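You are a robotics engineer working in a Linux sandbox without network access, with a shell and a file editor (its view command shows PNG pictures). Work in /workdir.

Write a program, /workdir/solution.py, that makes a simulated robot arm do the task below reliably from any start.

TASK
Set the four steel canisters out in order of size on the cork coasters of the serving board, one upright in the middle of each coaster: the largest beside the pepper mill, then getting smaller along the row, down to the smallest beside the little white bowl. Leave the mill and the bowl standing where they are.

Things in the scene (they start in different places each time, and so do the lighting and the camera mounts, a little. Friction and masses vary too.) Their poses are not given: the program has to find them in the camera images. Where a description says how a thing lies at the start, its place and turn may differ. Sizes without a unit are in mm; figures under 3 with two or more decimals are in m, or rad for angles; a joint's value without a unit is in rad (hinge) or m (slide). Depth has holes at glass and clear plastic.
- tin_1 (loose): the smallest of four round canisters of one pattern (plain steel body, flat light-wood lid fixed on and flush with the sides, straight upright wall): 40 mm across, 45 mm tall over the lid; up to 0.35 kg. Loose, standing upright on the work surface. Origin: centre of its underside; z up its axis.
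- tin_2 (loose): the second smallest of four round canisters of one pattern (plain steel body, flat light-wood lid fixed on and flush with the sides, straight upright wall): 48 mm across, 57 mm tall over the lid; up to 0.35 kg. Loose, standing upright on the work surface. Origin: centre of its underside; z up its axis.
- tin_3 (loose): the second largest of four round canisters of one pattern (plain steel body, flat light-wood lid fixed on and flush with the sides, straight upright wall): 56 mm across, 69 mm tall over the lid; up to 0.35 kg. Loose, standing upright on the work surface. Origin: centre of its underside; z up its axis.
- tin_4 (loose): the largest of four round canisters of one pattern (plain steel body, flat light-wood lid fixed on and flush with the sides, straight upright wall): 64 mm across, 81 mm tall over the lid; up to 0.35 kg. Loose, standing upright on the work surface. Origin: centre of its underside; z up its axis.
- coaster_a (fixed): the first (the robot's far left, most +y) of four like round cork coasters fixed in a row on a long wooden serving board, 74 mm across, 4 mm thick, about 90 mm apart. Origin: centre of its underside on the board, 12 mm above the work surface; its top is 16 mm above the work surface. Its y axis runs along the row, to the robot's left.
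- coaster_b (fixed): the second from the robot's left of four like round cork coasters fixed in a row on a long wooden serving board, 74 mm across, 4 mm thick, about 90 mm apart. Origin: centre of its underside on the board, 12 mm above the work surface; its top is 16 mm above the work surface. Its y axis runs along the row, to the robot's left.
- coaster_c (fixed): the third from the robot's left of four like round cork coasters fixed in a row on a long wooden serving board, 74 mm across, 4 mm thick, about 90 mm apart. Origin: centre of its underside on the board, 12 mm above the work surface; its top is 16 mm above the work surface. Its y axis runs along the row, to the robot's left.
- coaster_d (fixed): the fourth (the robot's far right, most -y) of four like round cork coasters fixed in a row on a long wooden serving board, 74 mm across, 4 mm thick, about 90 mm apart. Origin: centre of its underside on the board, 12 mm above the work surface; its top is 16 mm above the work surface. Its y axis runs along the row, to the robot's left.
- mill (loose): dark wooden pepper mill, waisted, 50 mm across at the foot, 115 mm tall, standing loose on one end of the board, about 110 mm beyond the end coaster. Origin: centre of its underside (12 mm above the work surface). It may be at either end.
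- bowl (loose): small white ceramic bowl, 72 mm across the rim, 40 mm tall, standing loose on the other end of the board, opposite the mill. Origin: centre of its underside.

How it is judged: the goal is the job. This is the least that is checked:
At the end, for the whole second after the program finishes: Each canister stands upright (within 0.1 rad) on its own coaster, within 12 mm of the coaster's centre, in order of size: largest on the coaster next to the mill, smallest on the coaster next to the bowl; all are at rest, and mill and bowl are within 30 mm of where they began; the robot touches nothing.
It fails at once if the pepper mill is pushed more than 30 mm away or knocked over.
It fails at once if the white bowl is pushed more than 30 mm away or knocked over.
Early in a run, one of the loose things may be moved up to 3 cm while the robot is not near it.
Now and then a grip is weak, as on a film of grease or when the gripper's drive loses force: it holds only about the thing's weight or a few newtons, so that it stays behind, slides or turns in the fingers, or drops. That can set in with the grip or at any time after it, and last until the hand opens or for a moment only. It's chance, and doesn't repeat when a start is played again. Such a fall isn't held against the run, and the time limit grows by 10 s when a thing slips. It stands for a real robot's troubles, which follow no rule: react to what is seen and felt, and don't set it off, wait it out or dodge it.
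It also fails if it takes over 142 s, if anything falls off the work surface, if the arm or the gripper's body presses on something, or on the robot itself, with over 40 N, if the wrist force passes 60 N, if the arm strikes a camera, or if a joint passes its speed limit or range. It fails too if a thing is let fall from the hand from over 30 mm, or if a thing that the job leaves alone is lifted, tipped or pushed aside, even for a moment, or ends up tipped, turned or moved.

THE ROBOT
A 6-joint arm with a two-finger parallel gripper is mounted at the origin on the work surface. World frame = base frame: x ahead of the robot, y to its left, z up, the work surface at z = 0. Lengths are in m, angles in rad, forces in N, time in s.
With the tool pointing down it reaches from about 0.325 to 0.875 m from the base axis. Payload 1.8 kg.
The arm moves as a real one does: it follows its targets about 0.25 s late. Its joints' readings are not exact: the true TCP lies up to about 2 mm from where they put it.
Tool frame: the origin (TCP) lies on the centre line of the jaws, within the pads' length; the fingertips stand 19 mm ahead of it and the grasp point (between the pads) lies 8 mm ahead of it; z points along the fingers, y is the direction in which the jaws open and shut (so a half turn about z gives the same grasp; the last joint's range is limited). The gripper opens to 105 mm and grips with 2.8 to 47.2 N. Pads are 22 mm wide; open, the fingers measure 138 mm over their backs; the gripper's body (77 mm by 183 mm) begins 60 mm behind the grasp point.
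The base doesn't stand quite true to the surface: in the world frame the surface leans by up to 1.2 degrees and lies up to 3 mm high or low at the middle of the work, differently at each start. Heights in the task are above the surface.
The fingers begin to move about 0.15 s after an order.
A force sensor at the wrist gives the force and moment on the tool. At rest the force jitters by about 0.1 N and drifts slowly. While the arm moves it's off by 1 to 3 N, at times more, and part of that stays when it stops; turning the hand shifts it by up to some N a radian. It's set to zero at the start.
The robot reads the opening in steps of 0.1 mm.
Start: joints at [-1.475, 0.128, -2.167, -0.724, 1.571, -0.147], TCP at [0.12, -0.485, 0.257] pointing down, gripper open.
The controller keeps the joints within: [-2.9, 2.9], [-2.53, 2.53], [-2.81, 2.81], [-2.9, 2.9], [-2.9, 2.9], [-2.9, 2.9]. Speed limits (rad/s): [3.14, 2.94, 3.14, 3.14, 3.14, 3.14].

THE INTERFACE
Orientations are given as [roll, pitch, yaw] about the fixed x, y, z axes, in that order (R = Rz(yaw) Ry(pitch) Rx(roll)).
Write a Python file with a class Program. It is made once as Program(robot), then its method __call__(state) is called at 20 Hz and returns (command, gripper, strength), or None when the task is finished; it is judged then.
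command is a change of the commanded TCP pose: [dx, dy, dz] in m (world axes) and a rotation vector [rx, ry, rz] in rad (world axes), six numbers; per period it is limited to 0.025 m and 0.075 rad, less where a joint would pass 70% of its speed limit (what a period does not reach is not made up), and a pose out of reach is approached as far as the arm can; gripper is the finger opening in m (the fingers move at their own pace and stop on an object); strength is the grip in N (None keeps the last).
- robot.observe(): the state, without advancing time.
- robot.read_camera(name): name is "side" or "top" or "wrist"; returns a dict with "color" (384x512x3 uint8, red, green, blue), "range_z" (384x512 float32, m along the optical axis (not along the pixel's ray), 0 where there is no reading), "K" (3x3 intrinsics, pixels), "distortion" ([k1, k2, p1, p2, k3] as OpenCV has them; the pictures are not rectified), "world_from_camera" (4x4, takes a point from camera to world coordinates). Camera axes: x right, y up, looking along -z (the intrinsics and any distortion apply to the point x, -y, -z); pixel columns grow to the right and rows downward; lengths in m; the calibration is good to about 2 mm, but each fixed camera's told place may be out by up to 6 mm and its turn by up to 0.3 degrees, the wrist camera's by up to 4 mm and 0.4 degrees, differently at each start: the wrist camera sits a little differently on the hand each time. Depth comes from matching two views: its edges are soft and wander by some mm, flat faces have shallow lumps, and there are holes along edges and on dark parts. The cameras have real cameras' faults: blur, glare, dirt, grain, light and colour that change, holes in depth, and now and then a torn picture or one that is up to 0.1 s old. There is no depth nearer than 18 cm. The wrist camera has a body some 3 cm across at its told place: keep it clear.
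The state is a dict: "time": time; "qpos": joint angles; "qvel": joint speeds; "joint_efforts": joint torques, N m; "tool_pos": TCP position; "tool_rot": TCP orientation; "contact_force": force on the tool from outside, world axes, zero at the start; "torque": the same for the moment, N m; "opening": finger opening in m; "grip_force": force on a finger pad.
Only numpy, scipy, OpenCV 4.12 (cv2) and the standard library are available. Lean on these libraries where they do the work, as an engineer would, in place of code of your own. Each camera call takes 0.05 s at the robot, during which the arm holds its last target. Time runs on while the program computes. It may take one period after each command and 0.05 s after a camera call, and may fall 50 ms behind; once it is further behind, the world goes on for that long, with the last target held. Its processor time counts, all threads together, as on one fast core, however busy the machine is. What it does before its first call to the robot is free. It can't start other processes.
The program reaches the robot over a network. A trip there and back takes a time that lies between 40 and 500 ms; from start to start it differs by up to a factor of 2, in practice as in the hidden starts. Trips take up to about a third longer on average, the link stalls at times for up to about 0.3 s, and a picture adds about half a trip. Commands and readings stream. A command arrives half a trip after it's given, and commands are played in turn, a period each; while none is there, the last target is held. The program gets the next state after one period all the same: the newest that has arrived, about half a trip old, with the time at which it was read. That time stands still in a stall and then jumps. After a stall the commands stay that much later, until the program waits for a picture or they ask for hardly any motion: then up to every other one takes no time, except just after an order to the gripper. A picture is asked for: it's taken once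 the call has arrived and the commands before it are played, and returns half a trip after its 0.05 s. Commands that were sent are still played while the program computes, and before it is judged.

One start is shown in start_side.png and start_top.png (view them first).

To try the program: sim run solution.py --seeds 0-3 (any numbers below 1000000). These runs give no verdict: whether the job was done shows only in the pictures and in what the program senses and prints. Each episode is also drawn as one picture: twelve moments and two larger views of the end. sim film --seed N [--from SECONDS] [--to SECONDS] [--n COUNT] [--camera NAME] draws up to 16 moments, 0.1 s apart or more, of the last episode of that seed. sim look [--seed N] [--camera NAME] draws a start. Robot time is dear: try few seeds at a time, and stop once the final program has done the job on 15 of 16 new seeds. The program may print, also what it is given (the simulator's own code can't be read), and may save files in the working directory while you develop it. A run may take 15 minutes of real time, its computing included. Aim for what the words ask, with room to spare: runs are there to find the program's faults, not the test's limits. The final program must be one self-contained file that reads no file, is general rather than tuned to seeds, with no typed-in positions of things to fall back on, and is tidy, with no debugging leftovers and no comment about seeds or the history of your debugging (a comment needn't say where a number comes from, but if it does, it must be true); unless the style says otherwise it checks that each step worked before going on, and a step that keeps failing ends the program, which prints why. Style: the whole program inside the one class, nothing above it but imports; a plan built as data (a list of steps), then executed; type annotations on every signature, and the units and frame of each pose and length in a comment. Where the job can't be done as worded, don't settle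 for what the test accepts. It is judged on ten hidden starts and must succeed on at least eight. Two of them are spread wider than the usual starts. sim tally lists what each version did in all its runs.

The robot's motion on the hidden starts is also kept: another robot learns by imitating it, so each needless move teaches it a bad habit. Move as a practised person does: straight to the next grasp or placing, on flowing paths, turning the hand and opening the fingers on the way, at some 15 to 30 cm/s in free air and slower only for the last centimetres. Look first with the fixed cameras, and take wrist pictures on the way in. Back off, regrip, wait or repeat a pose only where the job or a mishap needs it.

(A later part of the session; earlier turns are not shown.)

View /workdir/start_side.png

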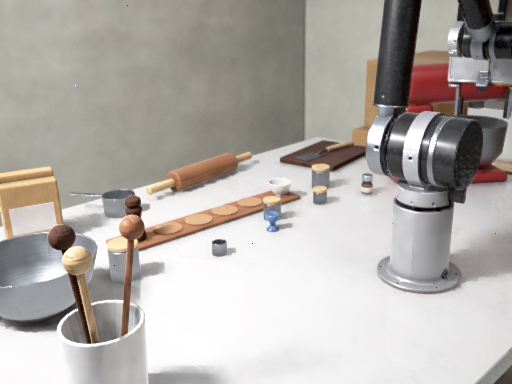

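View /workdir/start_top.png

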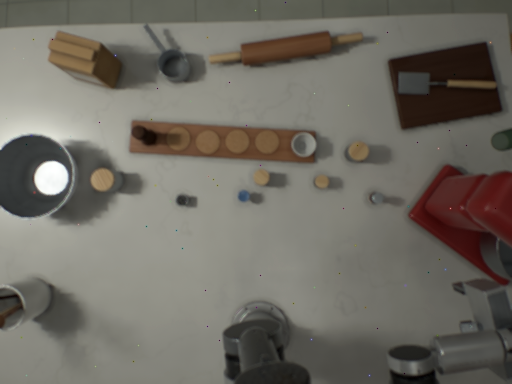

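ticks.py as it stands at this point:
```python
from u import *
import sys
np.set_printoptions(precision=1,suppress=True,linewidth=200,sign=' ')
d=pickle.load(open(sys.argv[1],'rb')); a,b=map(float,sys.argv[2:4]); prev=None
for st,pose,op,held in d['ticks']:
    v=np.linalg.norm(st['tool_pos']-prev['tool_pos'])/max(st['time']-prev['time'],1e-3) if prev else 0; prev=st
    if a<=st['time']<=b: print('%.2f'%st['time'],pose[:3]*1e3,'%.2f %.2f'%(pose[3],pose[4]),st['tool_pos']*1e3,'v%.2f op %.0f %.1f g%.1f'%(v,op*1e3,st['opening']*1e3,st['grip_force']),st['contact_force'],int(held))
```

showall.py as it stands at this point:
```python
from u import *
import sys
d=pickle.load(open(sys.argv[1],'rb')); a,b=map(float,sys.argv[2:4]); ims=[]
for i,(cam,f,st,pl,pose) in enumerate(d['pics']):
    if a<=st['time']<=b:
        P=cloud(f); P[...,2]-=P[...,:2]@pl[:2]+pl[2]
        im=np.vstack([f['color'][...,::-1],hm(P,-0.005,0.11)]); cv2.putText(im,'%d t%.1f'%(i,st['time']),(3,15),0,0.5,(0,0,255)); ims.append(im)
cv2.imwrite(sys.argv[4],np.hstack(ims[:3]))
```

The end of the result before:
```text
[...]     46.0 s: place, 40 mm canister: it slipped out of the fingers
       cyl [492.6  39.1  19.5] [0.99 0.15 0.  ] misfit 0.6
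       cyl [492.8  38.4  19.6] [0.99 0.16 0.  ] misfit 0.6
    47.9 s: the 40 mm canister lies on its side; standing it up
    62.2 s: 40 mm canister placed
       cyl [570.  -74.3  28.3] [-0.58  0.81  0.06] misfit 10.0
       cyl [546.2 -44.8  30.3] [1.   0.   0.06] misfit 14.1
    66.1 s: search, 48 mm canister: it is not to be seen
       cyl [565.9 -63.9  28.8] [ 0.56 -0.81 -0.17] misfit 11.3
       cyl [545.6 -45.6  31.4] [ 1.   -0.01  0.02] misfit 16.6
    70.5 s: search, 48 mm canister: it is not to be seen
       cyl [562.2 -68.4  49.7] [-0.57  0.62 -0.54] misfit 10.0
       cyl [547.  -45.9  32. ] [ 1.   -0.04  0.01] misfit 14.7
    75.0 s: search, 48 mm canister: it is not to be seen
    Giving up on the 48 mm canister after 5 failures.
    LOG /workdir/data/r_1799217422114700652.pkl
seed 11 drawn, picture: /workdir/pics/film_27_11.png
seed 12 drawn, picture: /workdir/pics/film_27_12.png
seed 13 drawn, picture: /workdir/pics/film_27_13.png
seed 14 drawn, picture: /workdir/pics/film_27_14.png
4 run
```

```bash
cd /workdir; rm -f data/r_17992174[0-9]*.tmp; sim film --seed 13 --from 11 --to 59 --n 16 --camera top; sim film --seed 14 --from 38 --to 66 --n 16 --camera top; ls -t pics | head -3
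```

```text
picture: /workdir/pics/part_1_13.png
picture: /workdir/pics/part_2_14.png
part_2_14.png
part_1_13.png
film_27_14.png
```

View /workdir/pics/part_1_13.png

View /workdir/pics/part_2_14.png

```bash
cd /workdir; python3 ticks.py data/r_1799217414194527787.pkl 13.8 17.6 | awk 'NR%2==0'; python3 showall.py data/r_1799217422114700652.pkl 41 41.4 a.png; python3 showall.py data/r_1799217422114700652.pkl 63 66.2 b.png
```

View /workdir/b.png

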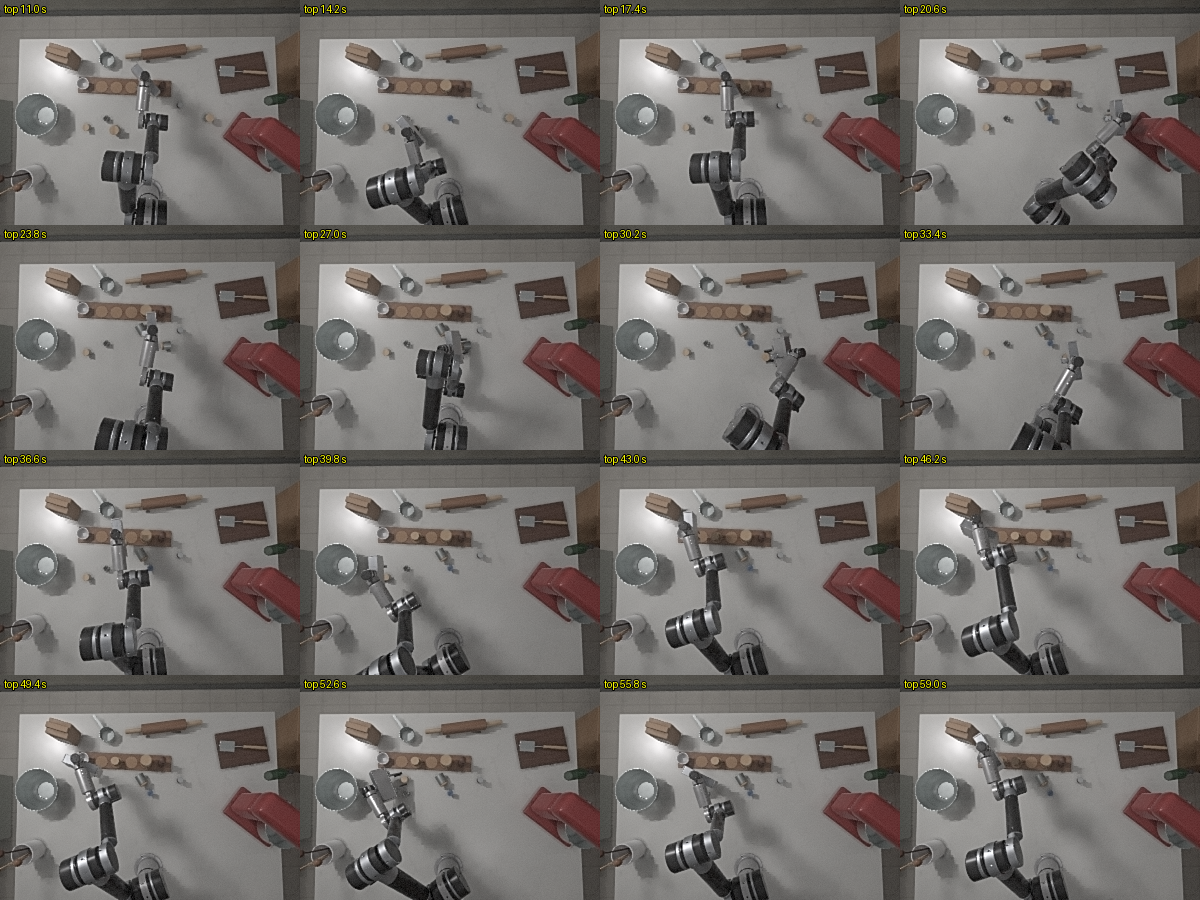

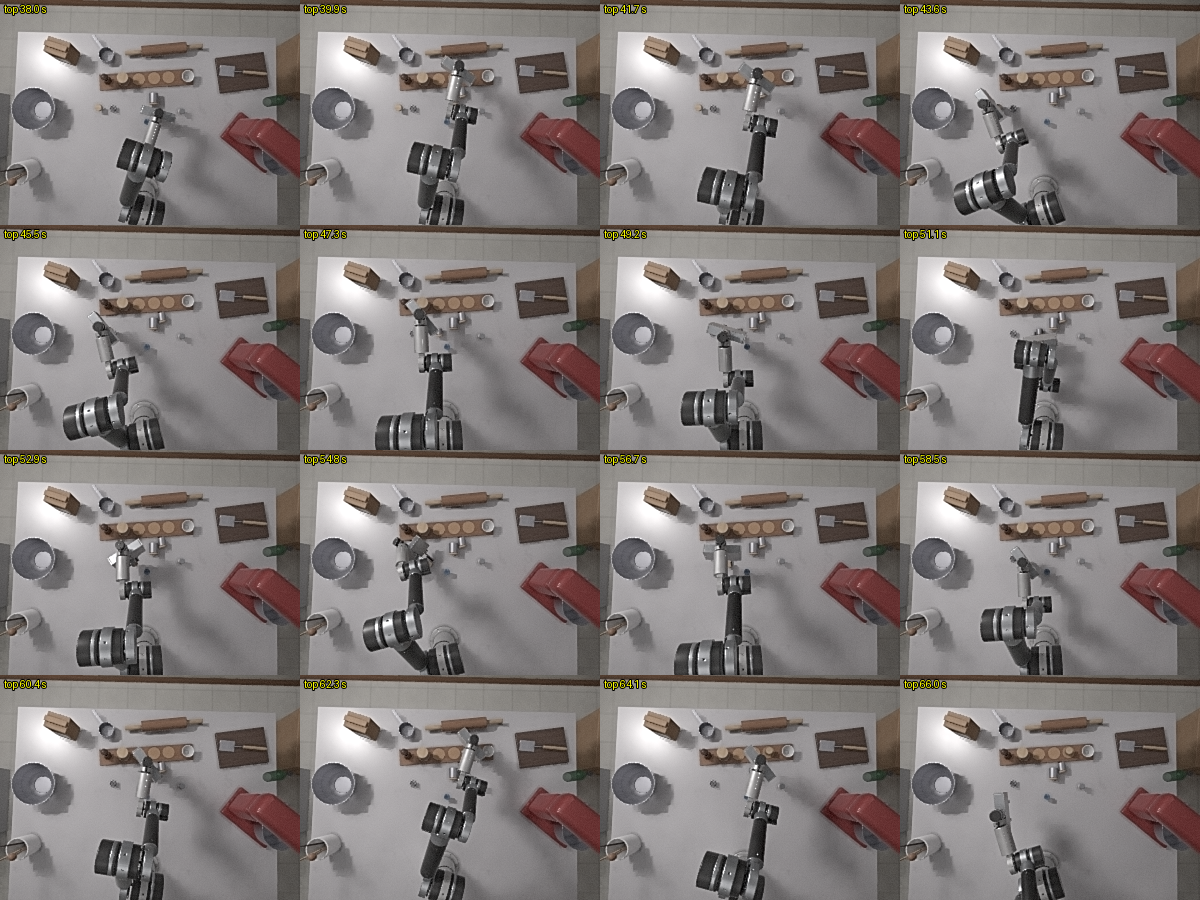

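```text
13.88 [ 378.5  191.1   53.8] -0.89 0.00 [ 382.4  191.4   70.7] v0.04 op 84 84.0 g0.0 [ 0.2 -0.7  0.2] 0
13.98 [ 378.5  191.1   53.8] -0.89 0.00 [ 381.9  191.3   67.3] v0.04 op 84 84.0 g0.0 [ 0.1 -0.7  0.7] 0
14.08 [ 378.5  191.1   53.8] -0.89 0.00 [ 380.6  191.1   61.6] v0.06 op 40 84.0 g0.0 [-0.1 -0.7  0.1] 0
14.38 [ 378.5  191.1   53.8] -0.89 0.00 [ 378.8  190.7   55.3] v0.02 op 40 76.3 g0.0 [ 0.6 -0.6 -0. ] 0
14.47 [ 378.5  191.1   53.8] -0.89 0.00 [ 378.9  190.8   55.4] v0.00 op 40 60.2 g2.8 [ 4.5  0.8 -1.9] 0
14.58 [ 378.5  191.1   57.3] -0.89 0.00 [ 379.   190.8   55.4] v0.00 op 60 55.8 g12.0 [-0.3 -0.9  3.1] 1
14.68 [ 378.7  191.    67.6] -0.89 0.00 [ 379.   190.8   55.4] v0.00 op 40 55.8 g12.0 [-0.5 -1.   5.3] 1
14.78 [ 380.4  190.4   84.7] -0.89 0.00 [ 379.   190.8   55.4] v0.00 op 40 56.0 g1.5 [ 0.6 -0.7  2.8] 1
14.88 [ 393.2  185.7  103.5] -0.90 0.00 [ 377.5  190.4   55.6] v0.03 op 40 59.4 g0.0 [-0.1 -0.9 -1.1] 1
14.98 [ 417.9  176.6  111.1] -0.92 0.00 [ 376.7  190.1   62.8] v0.09 op 40 55.8 g2.8 [ 0.3 -0.4 -2.4] 1
15.08 [ 443.2  167.3  116. ] -0.93 0.00 [ 376.   189.8   75.2] v0.13 op 40 55.7 g12.0 [-2.6 -1.  -2.6] 1
15.18 [ 468.6  158.   120.7] -0.95 0.00 [ 386.   187.9   90.6] v0.21 op 40 55.7 g12.0 [-1.5 -0.7 -1.8] 1
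15.28 [ 494.   148.7  125.4] -0.97 0.00 [ 405.7  182.6  102.6] v0.24 op 40 55.7 g12.0 [ 0.1 -1.3 -1.2] 1
15.38 [ 519.3  139.3  130.2] -0.98 0.00 [ 427.9  174.9  109.2] v0.25 op 40 55.7 g12.0 [ 0.   0.7 -1. ] 1
15.47 [ 544.7  130.   134.9] -1.00 0.00 [ 449.7  167.1  113.5] v0.26 op 40 55.7 g12.0 [ 0.5  0.2 -3.3] 1
15.58 [ 570.1  120.7  139.6] -1.02 0.00 [ 477.4  157.7  121.3] v0.29 op 40 55.7 g12.0 [ 0.  -0.6 -2.2] 1
15.68 [ 595.5  111.4  144.3] -1.03 0.00 [ 503.3  149.   128.1] v0.28 op 40 55.7 g12.0 [ 1.  -0.8 -1.3] 1
15.78 [ 619.8  102.4  146.8] -1.05 0.00 [ 528.7  140.   132.8] v0.27 op 40 55.7 g12.0 [ 0.9 -0.4 -2.1] 1
15.88 [ 635.4   96.7  134.7] -1.06 0.00 [ 554.   131.   137.2] v0.27 op 40 55.7 g12.0 [ 0.2 -0.8 -2.1] 1
15.97 [ 637.6   95.9  116.7] -1.06 0.00 [ 577.4  122.7  141.3] v0.27 op 40 55.7 g12.0 [ 0.3  0.4 -2.1] 1
16.07 [ 637.9   95.8  102.6] -1.06 0.00 [ 601.7  114.3  143.7] v0.25 op 40 55.7 g12.0 [ 1.  -0.2 -0.7] 1
16.18 [ 637.6   96.2   93.8] -1.06 0.00 [ 619.8  107.5  136.6] v0.18 op 40 55.7 g12.0 [ 1.5 -0.7 -0.8] 1
16.41 [ 636.8   97.1   87. ] -1.06 0.00 [ 628.7  102.2  104. ] v0.11 op 40 55.7 g12.0 [-0.2 -0.2 -3.4] 1
16.51 [ 636.2   97.8   80.2] -1.06 0.00 [ 632.3  100.3   98.9] v0.06 op 40 55.7 g12.0 [-0.2  0.3 -2.3] 1
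16.60 [ 635.9   98.1   73.3] -1.06 0.00 [ 635.1   98.8   96.4] v0.04 op 40 55.7 g12.0 [ 0.3 -0.5 -2. ] 1
16.71 [ 635.9   98.1   67.8] -1.06 0.00 [ 636.2   98.    90.8] v0.06 op 40 55.7 g12.0 [ 0.7 -0.5 -2. ] 1
16.81 [ 635.9   98.1   66.6] -1.06 0.00 [ 636.5   97.8   84. ] v0.07 op 40 55.7 g12.0 [ 0.7 -0.2 -2.3] 1
16.91 [ 635.9   98.1   66.6] -1.06 0.00 [ 636.4   97.8   76.9] v0.07 op 40 55.7 g12.0 [ 1.2 -0.7 -1.3] 1
17.01 [ 635.9   98.1   74.7] -1.06 0.00 [ 638.2   97.9   74.2] v0.03 op 40 55.8 g12.1 [-6.4 -1.4 23. ] 0
17.23 [ 635.9   98.1   74.7] -1.06 0.00 [ 638.9   97.9   73.1] v0.00 op 40 57.1 g0.1 [-0.1 -0.4 -0.4] 0
17.32 [ 635.9   98.1   78.2] -1.06 0.00 [ 637.8   97.9   72. ] v0.02 op 40 71.0 g0.0 [ 0.8 -0.1  0.6] 0
17.42 [ 635.8   98.1   88.6] -1.06 0.00 [ 636.9   97.9   71.8] v0.01 op 40 71.2 g0.0 [ 0.1 -0.3 -0.2] 0
17.52 [ 635.2   97.3  105.9] -1.06 0.00 [ 636.8   97.7   74.2] v0.03 op 40 55.7 g12.0 [ 1.2 -0.  -2.6] 0
```

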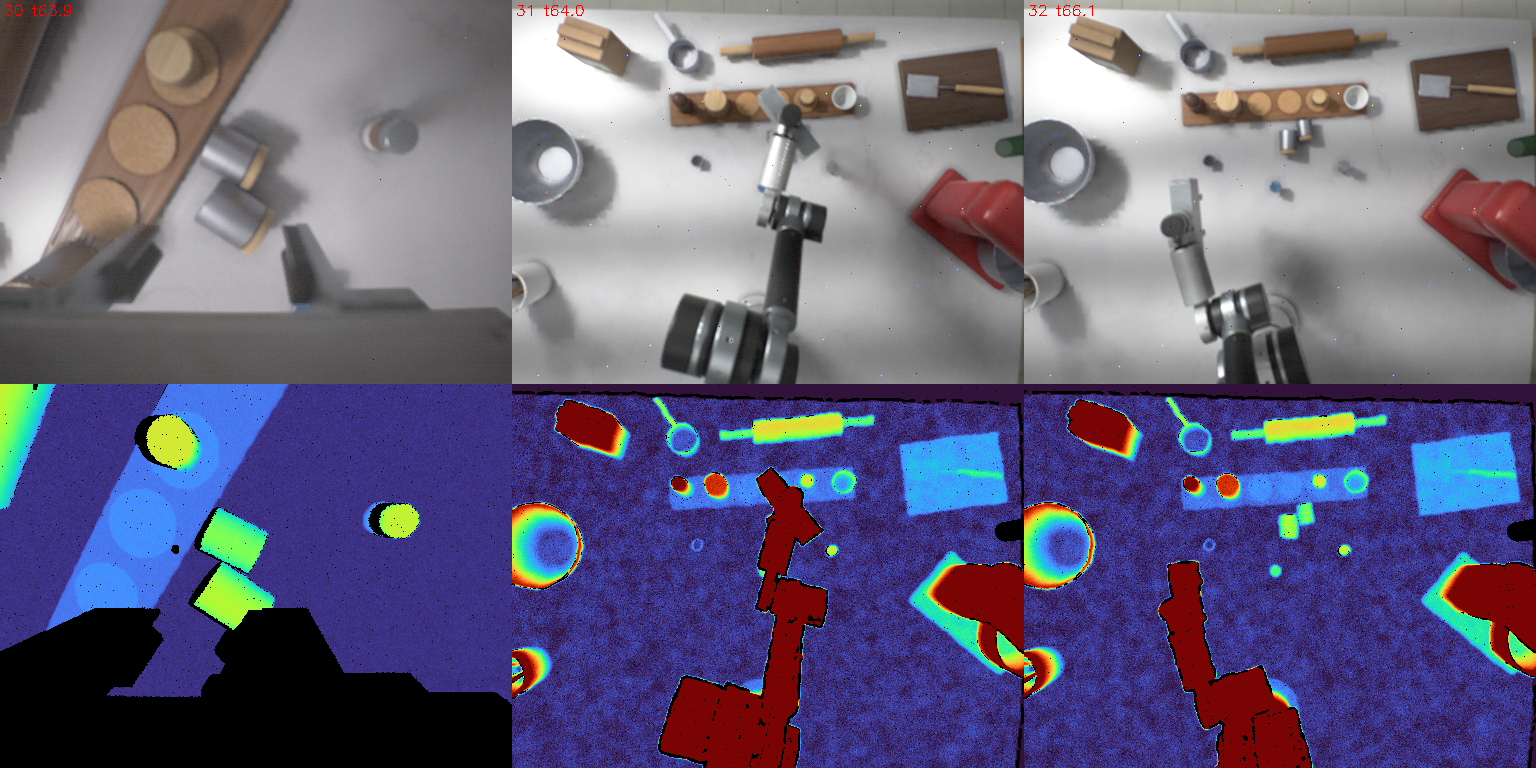

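```bash
cd /workdir; rm -f data/r_17992166* data/r_17992163*; sed -n 1,480p solution.py
```

```text
from collections import Counter, deque
from dataclasses import dataclass
from typing import Any, Generator, Optional

import cv2
import numpy as np
from scipy import ndimage
from scipy.optimize import least_squares
from scipy.spatial import ConvexHull
from scipy.spatial.transform import Rotation


class Program:
    """Sets four canisters out on their coasters, from the largest by the mill to the smallest.

    Units: lengths in m, angles in rad, forces in N, times in s.
    Frames: "xy" and "z" are in the world frame; a "height" is measured up from the work surface.
    A "pose" is [x, y, z, yaw, lean] of the TCP in the world frame: the tool points at the
    surface, is turned by yaw about the surface's normal, and leans about its own jaw axis.
    A "chart" is a grid of heights over world xy, NaN where nothing was seen.
    """

    Steps = Generator[tuple, None, Any]  # yields one (command, gripper, strength) a period

    # The things, m.
    TIN_SIZES = ((0.064, 0.081), (0.056, 0.069), (0.048, 0.057), (0.040, 0.045))  # across, tall
    COASTER_RADIUS = 0.037
    COASTER_PITCH = 0.090
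    COASTER_TOP = 0.016  # height
    BOARD_TOP = 0.012  # height

    # The hand, m in the tool frame.
    TIP_AHEAD = 0.019
    GRASP_AHEAD = 0.008
    BODY_BEHIND = 0.052
    BODY_HALF = (0.0385, 0.0915)
    FINGER_HALF_WIDTH = 0.013
    FINGER_THICKNESS = 0.0165
    CAMERA_BOX = (0.035, 0.092, 0.003, 0.044)  # x from, to, y from, to
    CAMERA_BEHIND = 0.114
    WRIST_BEHIND = 0.197  # to the axis of the link that carries the hand
    WRIST_RADIUS = 0.05
    MAX_OPENING = 0.105
    JAW_ROOM = 0.028  # opening beyond a canister's width on the way in
    RELEASE_ROOM = 0.020  # the same on the way out
    SQUEEZE = 0.016  # how far short of a canister's width the fingers are sent
    EMPTY_GRIP = 0.3  # N: less than this on a pad means nothing is held
    GRIP = 12.0  # N: light enough that a canister meeting its coaster early gives way

    # Motion.
    PERIOD = 0.05  # s
    SPEED = 0.28  # m/s in free air
    ACCELERATION = 0.7  # m/s^2
    POSE_SCALE = np.array([1.0, 1.0, 1.0, 0.26, 0.35])  # m of path per m, or per rad, of a pose
    MIN_REACH = 0.36  # m from the base axis to the wrist, kept by paths
    WRIST_RANGE = 2.5  # rad of the last joint, either way, that plans may use
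    SIDE_ROOM = 0.028  # m kept beside things in passing
    TOP_ROOM = 0.028  # m kept above things in passing
    STAND_LEAN = 0.87  # rad: lean of the hand as it stands a fallen canister up
    TOUCH = 4.0  # N that count as contact

    # The charts: world xy of the first cell and the cell size, m; the number of cells.
    CHART_ORIGIN = np.array([-0.10, -0.85])
    CELL = 0.004
    CHART_SHAPE = (275, 425)

    CENTRED = 0.007  # m from a coaster's middle, beyond which a canister is set down again
    CLEAR_LID = 0.2  # strength of match from which a lid seen close up is believed
    MAX_FAILURES = 5  # of the steps for one canister

    class Mishap(Exception):
        """A step found that it had not worked; the arguments are why, and the canister at fault."""

    class HemmedIn(Mishap):
        """The fingers do not fit round a canister; taking the others away first may help."""

    @dataclass(eq=False)
    class Tin:
        """A canister and its coaster."""

        name: str
        radius: float  # m
        tall: float  # m
        xy: Optional[np.ndarray] = None  # m, world: its centre
        floor: float = 0.0  # m: height of what it stands or lies on
        heading: Optional[float] = None  # rad about world z: where the lid points, if it lies
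        coaster: Optional[np.ndarray] = None  # m, world xy
        coaster_match: float = 0.0  # how well the wrist camera has seen the coaster
        placed: bool = False
        confirmed: bool = False  # seen to stand on its coaster
        ahead: float = 0.0  # m along tool x from the TCP to its axis, while it is held
        hang: float = 0.0  # m from the TCP down to its underside, while it is held

    @dataclass
    class View:
        """One picture, with its pixels placed in the world."""

        frame: dict
        points: np.ndarray  # m, world, per pixel; NaN without depth
        plane: np.ndarray  # the surface as this picture has it: z = plane . [x, y, 1], m, world
        height: np.ndarray  # m above that plane, per pixel
        noise: float  # m: how far its points may lie off a true face

    def __init__(self, robot: Any) -> None:
        self.robot = robot
        self.tins = [self.Tin(f"{across * 1000:.0f} mm canister", across / 2, tall)
                     for across, tall in self.TIN_SIZES]
        self.rays: dict[str, np.ndarray] = {}  # per camera: each pixel's point at 1 m, camera frame
        self.plane = np.zeros(3)  # the surface: z = plane . [x, y, 1], m, world
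        self.top_chart = np.zeros(self.CHART_SHAPE, np.float32)  # from the top camera
        self.near_chart = np.zeros(self.CHART_SHAPE, np.float32)  # from the wrist, round the last grasp
        self.bare_chart = np.zeros(self.CHART_SHAPE, np.float32)  # the scene less the canisters
        self.top_errors: list[np.ndarray] = []  # m, world xy: wrist camera's places less the top's
        self.top_shift = np.zeros(2)  # m, world xy: correction of the top camera's told place
        self.row_yaw = 0.0  # rad: the yaw at which the jaws open across the row of coasters
        self.jaw_centre: Optional[float] = None  # m, tool y: where the wrist camera sees a held thing
        self.state: dict = {}
        self.pose = np.zeros(5)  # as commanded
        self.rotation = Rotation.identity()  # as commanded, world from tool
        self.tilt = np.zeros(3)  # rad, world rotation vector: from the z axis to the normal in use
        self.opening = self.MAX_OPENING  # m, as commanded
        self.held: Optional[Program.Tin] = None
        self.commands = self.execute(self.make_plan())

    def __call__(self, state: dict) -> Optional[tuple]:
        if not self.state:
            self.pose = np.r_[state["tool_pos"], state["tool_rot"][2], 0.0]
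            self.rotation = Rotation.from_euler("xyz", state["tool_rot"])
        self.state = state
        return next(self.commands, None)

    # ------------------------------------------------------------------ the plan

    def make_plan(self) -> list[tuple]:
        """The job as a list of (step, canister)."""
        plan = [("survey", None)]
        for tin in self.tins:
            plan += [("pick", tin), ("place", tin)]
        return plan + [("inspect", None)]

    def execute(self, plan: list[tuple]) -> Steps:
        """Runs the steps in turn; a step may return further steps, which are run next."""
        queue = deque(plan)
        failures: Counter = Counter()
        while queue:
            step, tin = queue.popleft()
            try:
                further = yield from getattr(self, step)(tin)
                queue.extendleft(reversed(further or []))
            except self.Mishap as mishap:
                why, culprit = (*mishap.args, tin)[:2]
                subject = culprit.name if culprit else "scene"
                print(f"{self.state['time']:.1f} s: {step}, {subject}: {why}")
                failures[subject] += 1
                if failures[subject] >= self.MAX_FAILURES:
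                    print(f"Giving up on the {subject} after {self.MAX_FAILURES} failures.")
                    return
                if tin is None:
                    queue.appendleft((step, None))
                if culprit:
                    queue = deque(entry for entry in queue if entry[1] is not culprit)
                    queue.insert(-1 if isinstance(mishap, self.HemmedIn) else 0, ("search", culprit))
        print(f"{self.state['time']:.1f} s: all four canisters stand on their coasters.")

    # ------------------------------------------------------------------ the steps

    def survey(self, _: None) -> Steps:
        """Finds the surface, the coasters and the canisters with the top camera."""
        view = self.look("top")
        self.plane = view.plane
        chart, warmth = self.make_chart(view, view.height), self.make_chart(view, self.warmth(view))
        self.top_chart = self.bare_chart = np.nan_to_num(chart)
        for tin, xy in zip(self.tins, self.find_coasters(view, chart)):
            tin.coaster = xy
            tin.xy = self.find_upright(tin, chart, warmth)
            if tin.xy is None:
                raise self.Mishap(f"the {tin.name} is not to be seen")
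            self.bare_chart = self.without(self.bare_chart, tin)
        row = self.tins[-1].coaster - self.tins[0].coaster
        self.row_yaw = self.pose[3] + self.wrapped(np.arctan2(row[1], row[0]) - self.pose[3], np.pi)
        yield from ()

    def pick(self, tin: Tin) -> Steps:
        """Goes to a standing canister, corrects the aim from the wrist, and grips it."""
        lid = tin.floor + tin.tall  # height
        grasp = lid - min(0.4 * tin.tall, 0.026) + self.GRASP_AHEAD  # height of the TCP
        opening = 2 * tin.radius + self.JAW_ROOM
        hand = self.hand_outline(opening)
        yaw = self.choose_yaw(self.without(self.top_chart, tin), tin.xy, grasp, hand)
        yield from self.travel(self.pose_at(tin.xy, lid + 0.050, yaw), 0.030, opening)

        view = self.look_down()
        xy, match = self.fit_disc(view, tin.xy, lid, tin.radius, 0.045, colour=True, depth=True)
        if match < 0.28:
            raise self.Mishap("it is not where it was seen")
        self.top_chart = self.without(self.top_chart, tin)
        self.align_top_camera(xy - tin.xy)
        tin.xy = xy
        for other in self.tins:
            self.refine_coaster(other, view, 0.18)
        self.near_chart = self.without(self.make_chart(view, view.height), tin)
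        if self.clearance(self.near_chart, xy, grasp, np.array([yaw]), hand)[0] < 0.006:
            yaw = self.choose_yaw(self.obstacles(), xy, grasp, hand)
            if self.clearance(self.near_chart, xy, grasp, np.array([yaw]), hand)[0] < 0.001:
                self.draw_tin(self.top_chart, tin)
                raise self.HemmedIn("there is no room for the fingers")

        if (yield from self.descend(self.pose_at(xy, grasp, yaw), lid + 0.036 - grasp, 0.13, 2 * self.TOUCH)):
            raise self.Mishap("the hand met something on the way down")
        yield from self.settle(0.010)
        self.opening = 2 * tin.radius - self.SQUEEZE
        yield self.command(self.pose)
        self.watch_others(tin)
        yield from self.await_grip(tin)
        tcp = self.state["tool_pos"]
        tin.hang = tcp[2] - self.surface(xy) - tin.floor
        tin.ahead = self.tool_to_world(xy - tcp[:2], yaw)[0]
        if self.jaw_centre is None:
            seen, match = self.lid_close_up(tin, tcp[:2], tin.floor)
            if match > self.CLEAR_LID:
                self.jaw_centre = np.clip(self.tool_to_world(seen - tcp[:2], yaw)[1], -0.006, 0.006)

    def place(self, tin: Tin) -> Steps:
        """Carries the held canister to its coaster, sets it down by feel, lets go and checks it."""
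        seat = self.COASTER_TOP + tin.hang  # height of the TCP
        opening = 2 * tin.radius + self.RELEASE_ROOM
        yaw = self.choose_yaw(self.obstacles(), tin.coaster, seat, self.hand_outline(opening))
        offset = self.tool_to_world(np.array([tin.ahead, self.jaw_centre or 0.0]), yaw)  # m, world xy
        yield from self.travel(self.pose_at(tin.coaster - offset, seat + 0.028, yaw), 0.022, lift=0.050)

        for _ in range(3):
            self.refine_coaster(tin, self.look_down(), 0.06)
            if tin.coaster_match > 0.09:
                break
        slid = yield from self.set_down(self.pose_at(tin.coaster - offset, seat, yaw))
        if self.state["grip_force"] < self.EMPTY_GRIP:
            raise self.Mishap("it is no longer between the fingers")

        self.held, self.opening = None, opening
        yield self.command(self.pose)
        tin.xy, tin.floor = tin.coaster, self.COASTER_TOP
        seen, match = self.lid_close_up(tin, tin.coaster, tin.floor)
        yield from self.await_release(tin)
        clear = match > self.CLEAR_LID
        if clear and np.linalg.norm(seen - tin.coaster) > self.CENTRED:
            raise self.Mishap("it is not in the middle of its coaster")
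        self.mark_placed(tin, clear and not slid)

    def inspect(self, _: None) -> Steps:
        """Lifts the hand clear of the row and checks it; a canister in doubt is looked at from close by."""
        clear = np.maximum(self.pose, self.pose_at(self.pose[:2], 0.14, self.pose[3]))
        for pose in self.timed([self.pose, clear], 0.005, 0.2, 0.0, 0.0):
            yield self.command(pose)
        yield from self.settle(0.005)
        for camera in ("top", "wrist"):
            view = self.look(camera)
            self.check_row(self.make_chart(view, view.height), self.make_chart(view, self.warmth(view)))
        for tin in self.tins:
            if not tin.confirmed:
                raise self.Mishap("it is not seen to stand on its coaster", tin)

    def search(self, tin: Tin) -> Steps:
        """Looks for a canister that has got away; returns the steps that bring it to its coaster."""
        if self.held:
            tin.xy = np.array(self.state["tool_pos"][:2])
        else:
            self.top_chart = self.without(self.top_chart, tin)
        self.held, tin.placed, tin.confirmed = None, False, False
        if self.state["grip_force"] > self.EMPTY_GRIP:
            self.opening = min(self.state["opening"] + self.RELEASE_ROOM, self.MAX_OPENING)
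            yield from self.await_release(tin)
        self.draw(self.near_chart, tin.xy, 0.12, self.COASTER_TOP + tin.tall)  # it may be anywhere here

        view = yield from self.look_over(tin)
        if not view and not self.find_stray(tin, self.look("top")):
            azimuth = np.arctan2(tin.xy[1], tin.xy[0])
            azimuth -= 0.7 if azimuth > 0 else -0.7
            aside = (self.MIN_REACH + 0.02) * np.array([np.cos(azimuth), np.sin(azimuth)])  # m, world xy
            yield from self.travel(self.pose_at(aside, 0.2, self.row_yaw), 0.0, last=0.0)
            yield from self.settle(0.02)
            if not self.find_stray(tin, self.look("top")):
                raise self.Mishap("it is not to be seen")
        view = view or (yield from self.look_over(tin))
        if not view:
            raise self.Mishap("the wrist camera does not see it at rest")

        self.near_chart = self.without(self.make_chart(view, view.height), tin)
        self.draw_tin(self.top_chart, tin)
        if tin.heading is not None:
            return [("stand_up", tin), ("pick", tin), ("place", tin)]
        if np.linalg.norm(tin.xy - tin.coaster) > self.CENTRED:
            return [("pick", tin), ("place", tin)]
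        self.mark_placed(tin, True)
        return []

    def stand_up(self, tin: Tin) -> Steps:
        """Grips a lying canister with the hand leaning to its lid, and stands it on a free spot."""
        print(f"{self.state['time']:.1f} s: the {tin.name} lies on its side; standing it up")
        opening = 2 * tin.radius + self.RELEASE_ROOM
        hand = self.hand_outline(opening, leaning=True)
        grasp = self.choose_lying_grasp(tin, hand)
        yield from self.travel(grasp + [0, 0, 0.04, 0, 0], 0.02, opening)
        if (yield from self.descend(grasp, 0.03, 0.07, 2 * self.TOUCH)):
            raise self.Mishap("the hand met something on the way down")
        yield from self.settle(0.006)
        self.opening = 2 * tin.radius - self.SQUEEZE
        yield from self.await_grip(tin)
        self.top_chart = self.without(self.top_chart, tin)

        # Where the TCP is from the rim that will touch first, m: along the axis and across it.
        tcp = self.state["tool_pos"]
        along = tin.tall / 2 + (tcp[:2] - tin.xy) @ [np.cos(tin.heading), np.sin(tin.heading)]
        across = tcp[2] - self.surface(tin.xy) - tin.floor
        # What the hand's turn leaves short of upright (rad), the canister rights itself when let go.
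        short = np.pi / 2 - abs(grasp[4]) - self.STAND_LEAN
        lean = -np.sign(grasp[4]) * self.STAND_LEAN
        stand = self.choose_standing_place(tin, along * np.cos(short) + across * np.sin(short), lean, hand)
        yield from self.travel(stand + [0, 0, 0.02, 0, 0], 0.02, lift=0.04, last=0.05)
        yield from self.set_down(stand)
        self.held, self.opening = None, opening
        tin.xy = stand[:2] - self.tool_to_world(np.array([self.GRASP_AHEAD * np.sin(lean), 0.0]), stand[3])
        tin.floor, tin.heading = 0.0, None
        self.draw_tin(self.top_chart, tin)
        yield from self.await_release(tin)

    def look_over(self, tin: Tin) -> Steps:
        """Brings the wrist camera over a stray canister; returns the view that shows it at rest, if any."""
        azimuth = np.arctan2(tin.xy[1], tin.xy[0])
        yaw = np.clip(self.pose[3], azimuth - self.WRIST_RANGE, azimuth + self.WRIST_RANGE)
        xy = tin.xy - self.tool_to_world(np.array([0.04, 0.0]), yaw)
        xy *= max(1.0, self.MIN_REACH / np.linalg.norm(xy))
        yield from self.travel(self.pose_at(xy, 0.17, yaw), 0.0, 2 * tin.radius + self.JAW_ROOM, last=0.0)
        yield from self.settle(0.008)
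        before = np.full(2, np.inf)
        for _ in range(20):
            view = self.look_down()
            if not self.find_stray(tin, view):
                return None
            if tin.heading is None or np.linalg.norm(tin.xy - before) < 0.0015:
                self.refine_coaster(tin, view, 0.15)
                return view
            before = tin.xy
            for _ in range(3):
                yield self.command(self.pose)
        return None

    def mark_placed(self, tin: Tin, confirmed: bool) -> None:
        """Notes that the canister has been left on its coaster."""
        tin.placed, tin.confirmed, tin.xy, tin.floor = True, confirmed, tin.coaster, self.COASTER_TOP
        self.draw_tin(self.top_chart, tin)
        print(f"{self.state['time']:.1f} s: {tin.name} placed")

    # ------------------------------------------------------------------ the fingers

    def await_grip(self, tin: Tin) -> Steps:
        """Waits until the closing fingers press on something of the canister's width."""
        for _ in range(30):
            if self.state["grip_force"] > self.EMPTY_GRIP and abs(self.state["opening"] - 2 * tin.radius) < 0.003:
                self.held = tin
                return
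            yield self.command(self.pose)
        raise self.Mishap(f"the fingers closed to {self.state['opening'] * 1000:.0f} mm")

    def await_release(self, tin: Tin) -> Steps:
        """Waits until the opening fingers have left the canister."""
        for _ in range(30):
            if self.state["grip_force"] < self.EMPTY_GRIP and self.state["opening"] > 2 * tin.radius + 0.002:
                return
            yield self.command(self.pose)
        raise self.Mishap("the fingers do not open")

    def check_hold(self) -> None:
        """Raises a mishap if the canister that should be in the hand has gone."""
        if self.held and self.state["opening"] < 2 * self.held.radius - 0.006:
            for tin in self.tins:
                tin.confirmed = False  # it may have struck them
            raise self.Mishap("it slipped out of the fingers")

    # ------------------------------------------------------------------ moving

    def command(self, pose: np.ndarray) -> tuple:
        """The command that takes the arm's target to `pose` in this period."""
        level = np.array([self.plane[1], -self.plane[0], 0.0])
        self.tilt += np.clip(level - self.tilt, -0.001, 0.001)
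        rotation = Rotation.from_rotvec(self.tilt) * Rotation.from_euler("xyz", [np.pi, pose[4], pose[3]])
        change = np.r_[pose[:3] - self.pose[:3], (rotation * self.rotation.inv()).as_rotvec()]
        self.pose, self.rotation = pose.copy(), rotation
        return change, self.opening, self.GRIP

    def timed(self, corners: list, rounding: float, speed: float, first: float, last: float) -> np.ndarray:
        """One pose a period along a line through the poses `corners`, rounded over `rounding` (m).

        The speed starts at `first`, stays under `speed` and ends at `last` (m/s).
        """
        corners = np.array(corners) * self.POSE_SCALE
        along = np.r_[0, np.cumsum(np.linalg.norm(np.diff(corners, axis=0), axis=1) + 1e-6)]
        stations, spacing = np.linspace(0, along[-1], int(along[-1] / 0.001) + 3, retstep=True)
        line = np.column_stack([np.interp(stations, along, column) for column in corners.T])
        sigma = min(rounding / spacing, len(line) / 4)
        pad = len(line) - 1
        line = np.pad(line, ((pad, pad), (0, 0)), "reflect", reflect_type="odd")
        line = ndimage.gaussian_filter1d(line, sigma, axis=0)[pad:-pad]
        lengths = np.linalg.norm(np.diff(line, axis=0), axis=1) + 1e-9
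        along = np.r_[0, np.cumsum(lengths)]
        speeds = np.minimum.reduce([np.full(len(along), speed),
                                    np.sqrt(first ** 2 + 2 * self.ACCELERATION * along),
                                    np.sqrt(last ** 2 + 1.2 * self.ACCELERATION * (along[-1] - along))])
        times = np.r_[0, np.cumsum(2 * lengths / (speeds[1:] + speeds[:-1]))]
        ticks = np.linspace(0, times[-1], int(np.ceil(times[-1] / self.PERIOD)) + 1)[1:]
        return np.column_stack([np.interp(ticks, times, column) for column in line.T]) / self.POSE_SCALE

    def travel(self, goal: np.ndarray, drop: float, opening: Optional[float] = None,
               lift: float = 0.0, last: float = 0.10) -> Steps:
        """Moves at least `lift` up, across, and at least `drop` down (m) to the pose `goal`.

        The fingers go to `opening` (m) once the hand is on its way; it arrives at `last` (m/s).
        """
        start = self.pose.copy()
        leaning = bool(start[4] or goal[4])
        widest = 2 * self.held.radius if self.held else max(self.opening, opening or 0.0)
        corners = self.route(goal, lift, drop, self.hand_outline(widest, self.held, leaning))
        poses = self.timed(corners, 0.020, self.SPEED * (0.8 if leaning else 1.0), 0.0, last)
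        for count, pose in enumerate(poses):
            if opening and (np.linalg.norm(pose[:2] - start[:2]) > 0.04 or count > len(poses) - 10):
                self.opening = opening
            yield self.command(pose)
            self.check_hold()

    def descend(self, goal: np.ndarray, lined_up: float, speed: float, force: float) -> Steps:
        """Lines up over the pose `goal` while still `lined_up` (m) above it, and goes straight down.

        Returns whether a rise of `force` (N) in the upward force stopped it.
        """
        above = goal + [0, 0, lined_up, 0, 0]
        if np.linalg.norm((goal - self.pose)[[0, 1, 3]] * self.POSE_SCALE[[0, 1, 3]]) > 0.015:
            above[2] = max(above[2], self.pose[2] - 0.005)
        rest = self.state["contact_force"][2]
        for pose in self.timed([self.pose, above, goal], 0.005, speed, 0.06, 0.015):
            yield self.command(pose)
            self.check_hold()
            if self.state["contact_force"][2] - rest > force:
                yield self.stop_pressing()
                return True
        return False

    def set_down(self, goal: np.ndarray) -> Steps:
        """Lowers the held canister until it is at the pose `goal` or is felt to stand.

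        Returns whether it stood early, having slid or turned in the fingers.
        """
        rest = self.state["contact_force"][2]
        early = yield from self.descend(goal - [0, 0, 0.001, 0, 0], 0.012, 0.07, 1.5 * self.TOUCH)
        felt = 0
        for _ in range(100):
            self.check_hold()
            above = self.state["tool_pos"][2] - goal[2]  # m
            felt = felt + 1 if self.state["contact_force"][2] - rest > self.TOUCH else 0
            # A touch well above the goal is believed only if it lasts.
            if above < 0.0015 or felt > (0 if above < 0.008 else 3):
                if felt:
                    yield self.stop_pressing()
                return above > 0.003
            creep = not felt and self.state["tool_pos"][2] - self.pose[2] < (0.008 if early else 0.004)
            yield self.command(self.pose - [0, 0, 0.0007 * creep, 0, 0])
        raise self.Mishap("it does not come down")

    def stop_pressing(self) -> tuple:
        """The command that brings the target back up to where the arm is."""
        pose = self.pose.copy()
        pose[2] += np.clip(self.state["tool_pos"][2] - pose[2], 0.0, 0.024)
        return self.command(pose)

    def settle(self, within: float) -> Steps:
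        """Waits until the arm is `within` (m) of its target; makes up once for motion a limit cut off."""
        for count in range(60):
            if np.linalg.norm(self.state["tool_pos"] - self.pose[:3]) < within:
                return
            if count == 25 and np.linalg.norm(self.state["contact_force"]) < 2 * self.TOUCH:
                goal, self.pose = self.pose, np.r_[self.state["tool_pos"], self.pose[3:]]
                self.rotation = Rotation.from_euler("xyz", self.state["tool_rot"])
```

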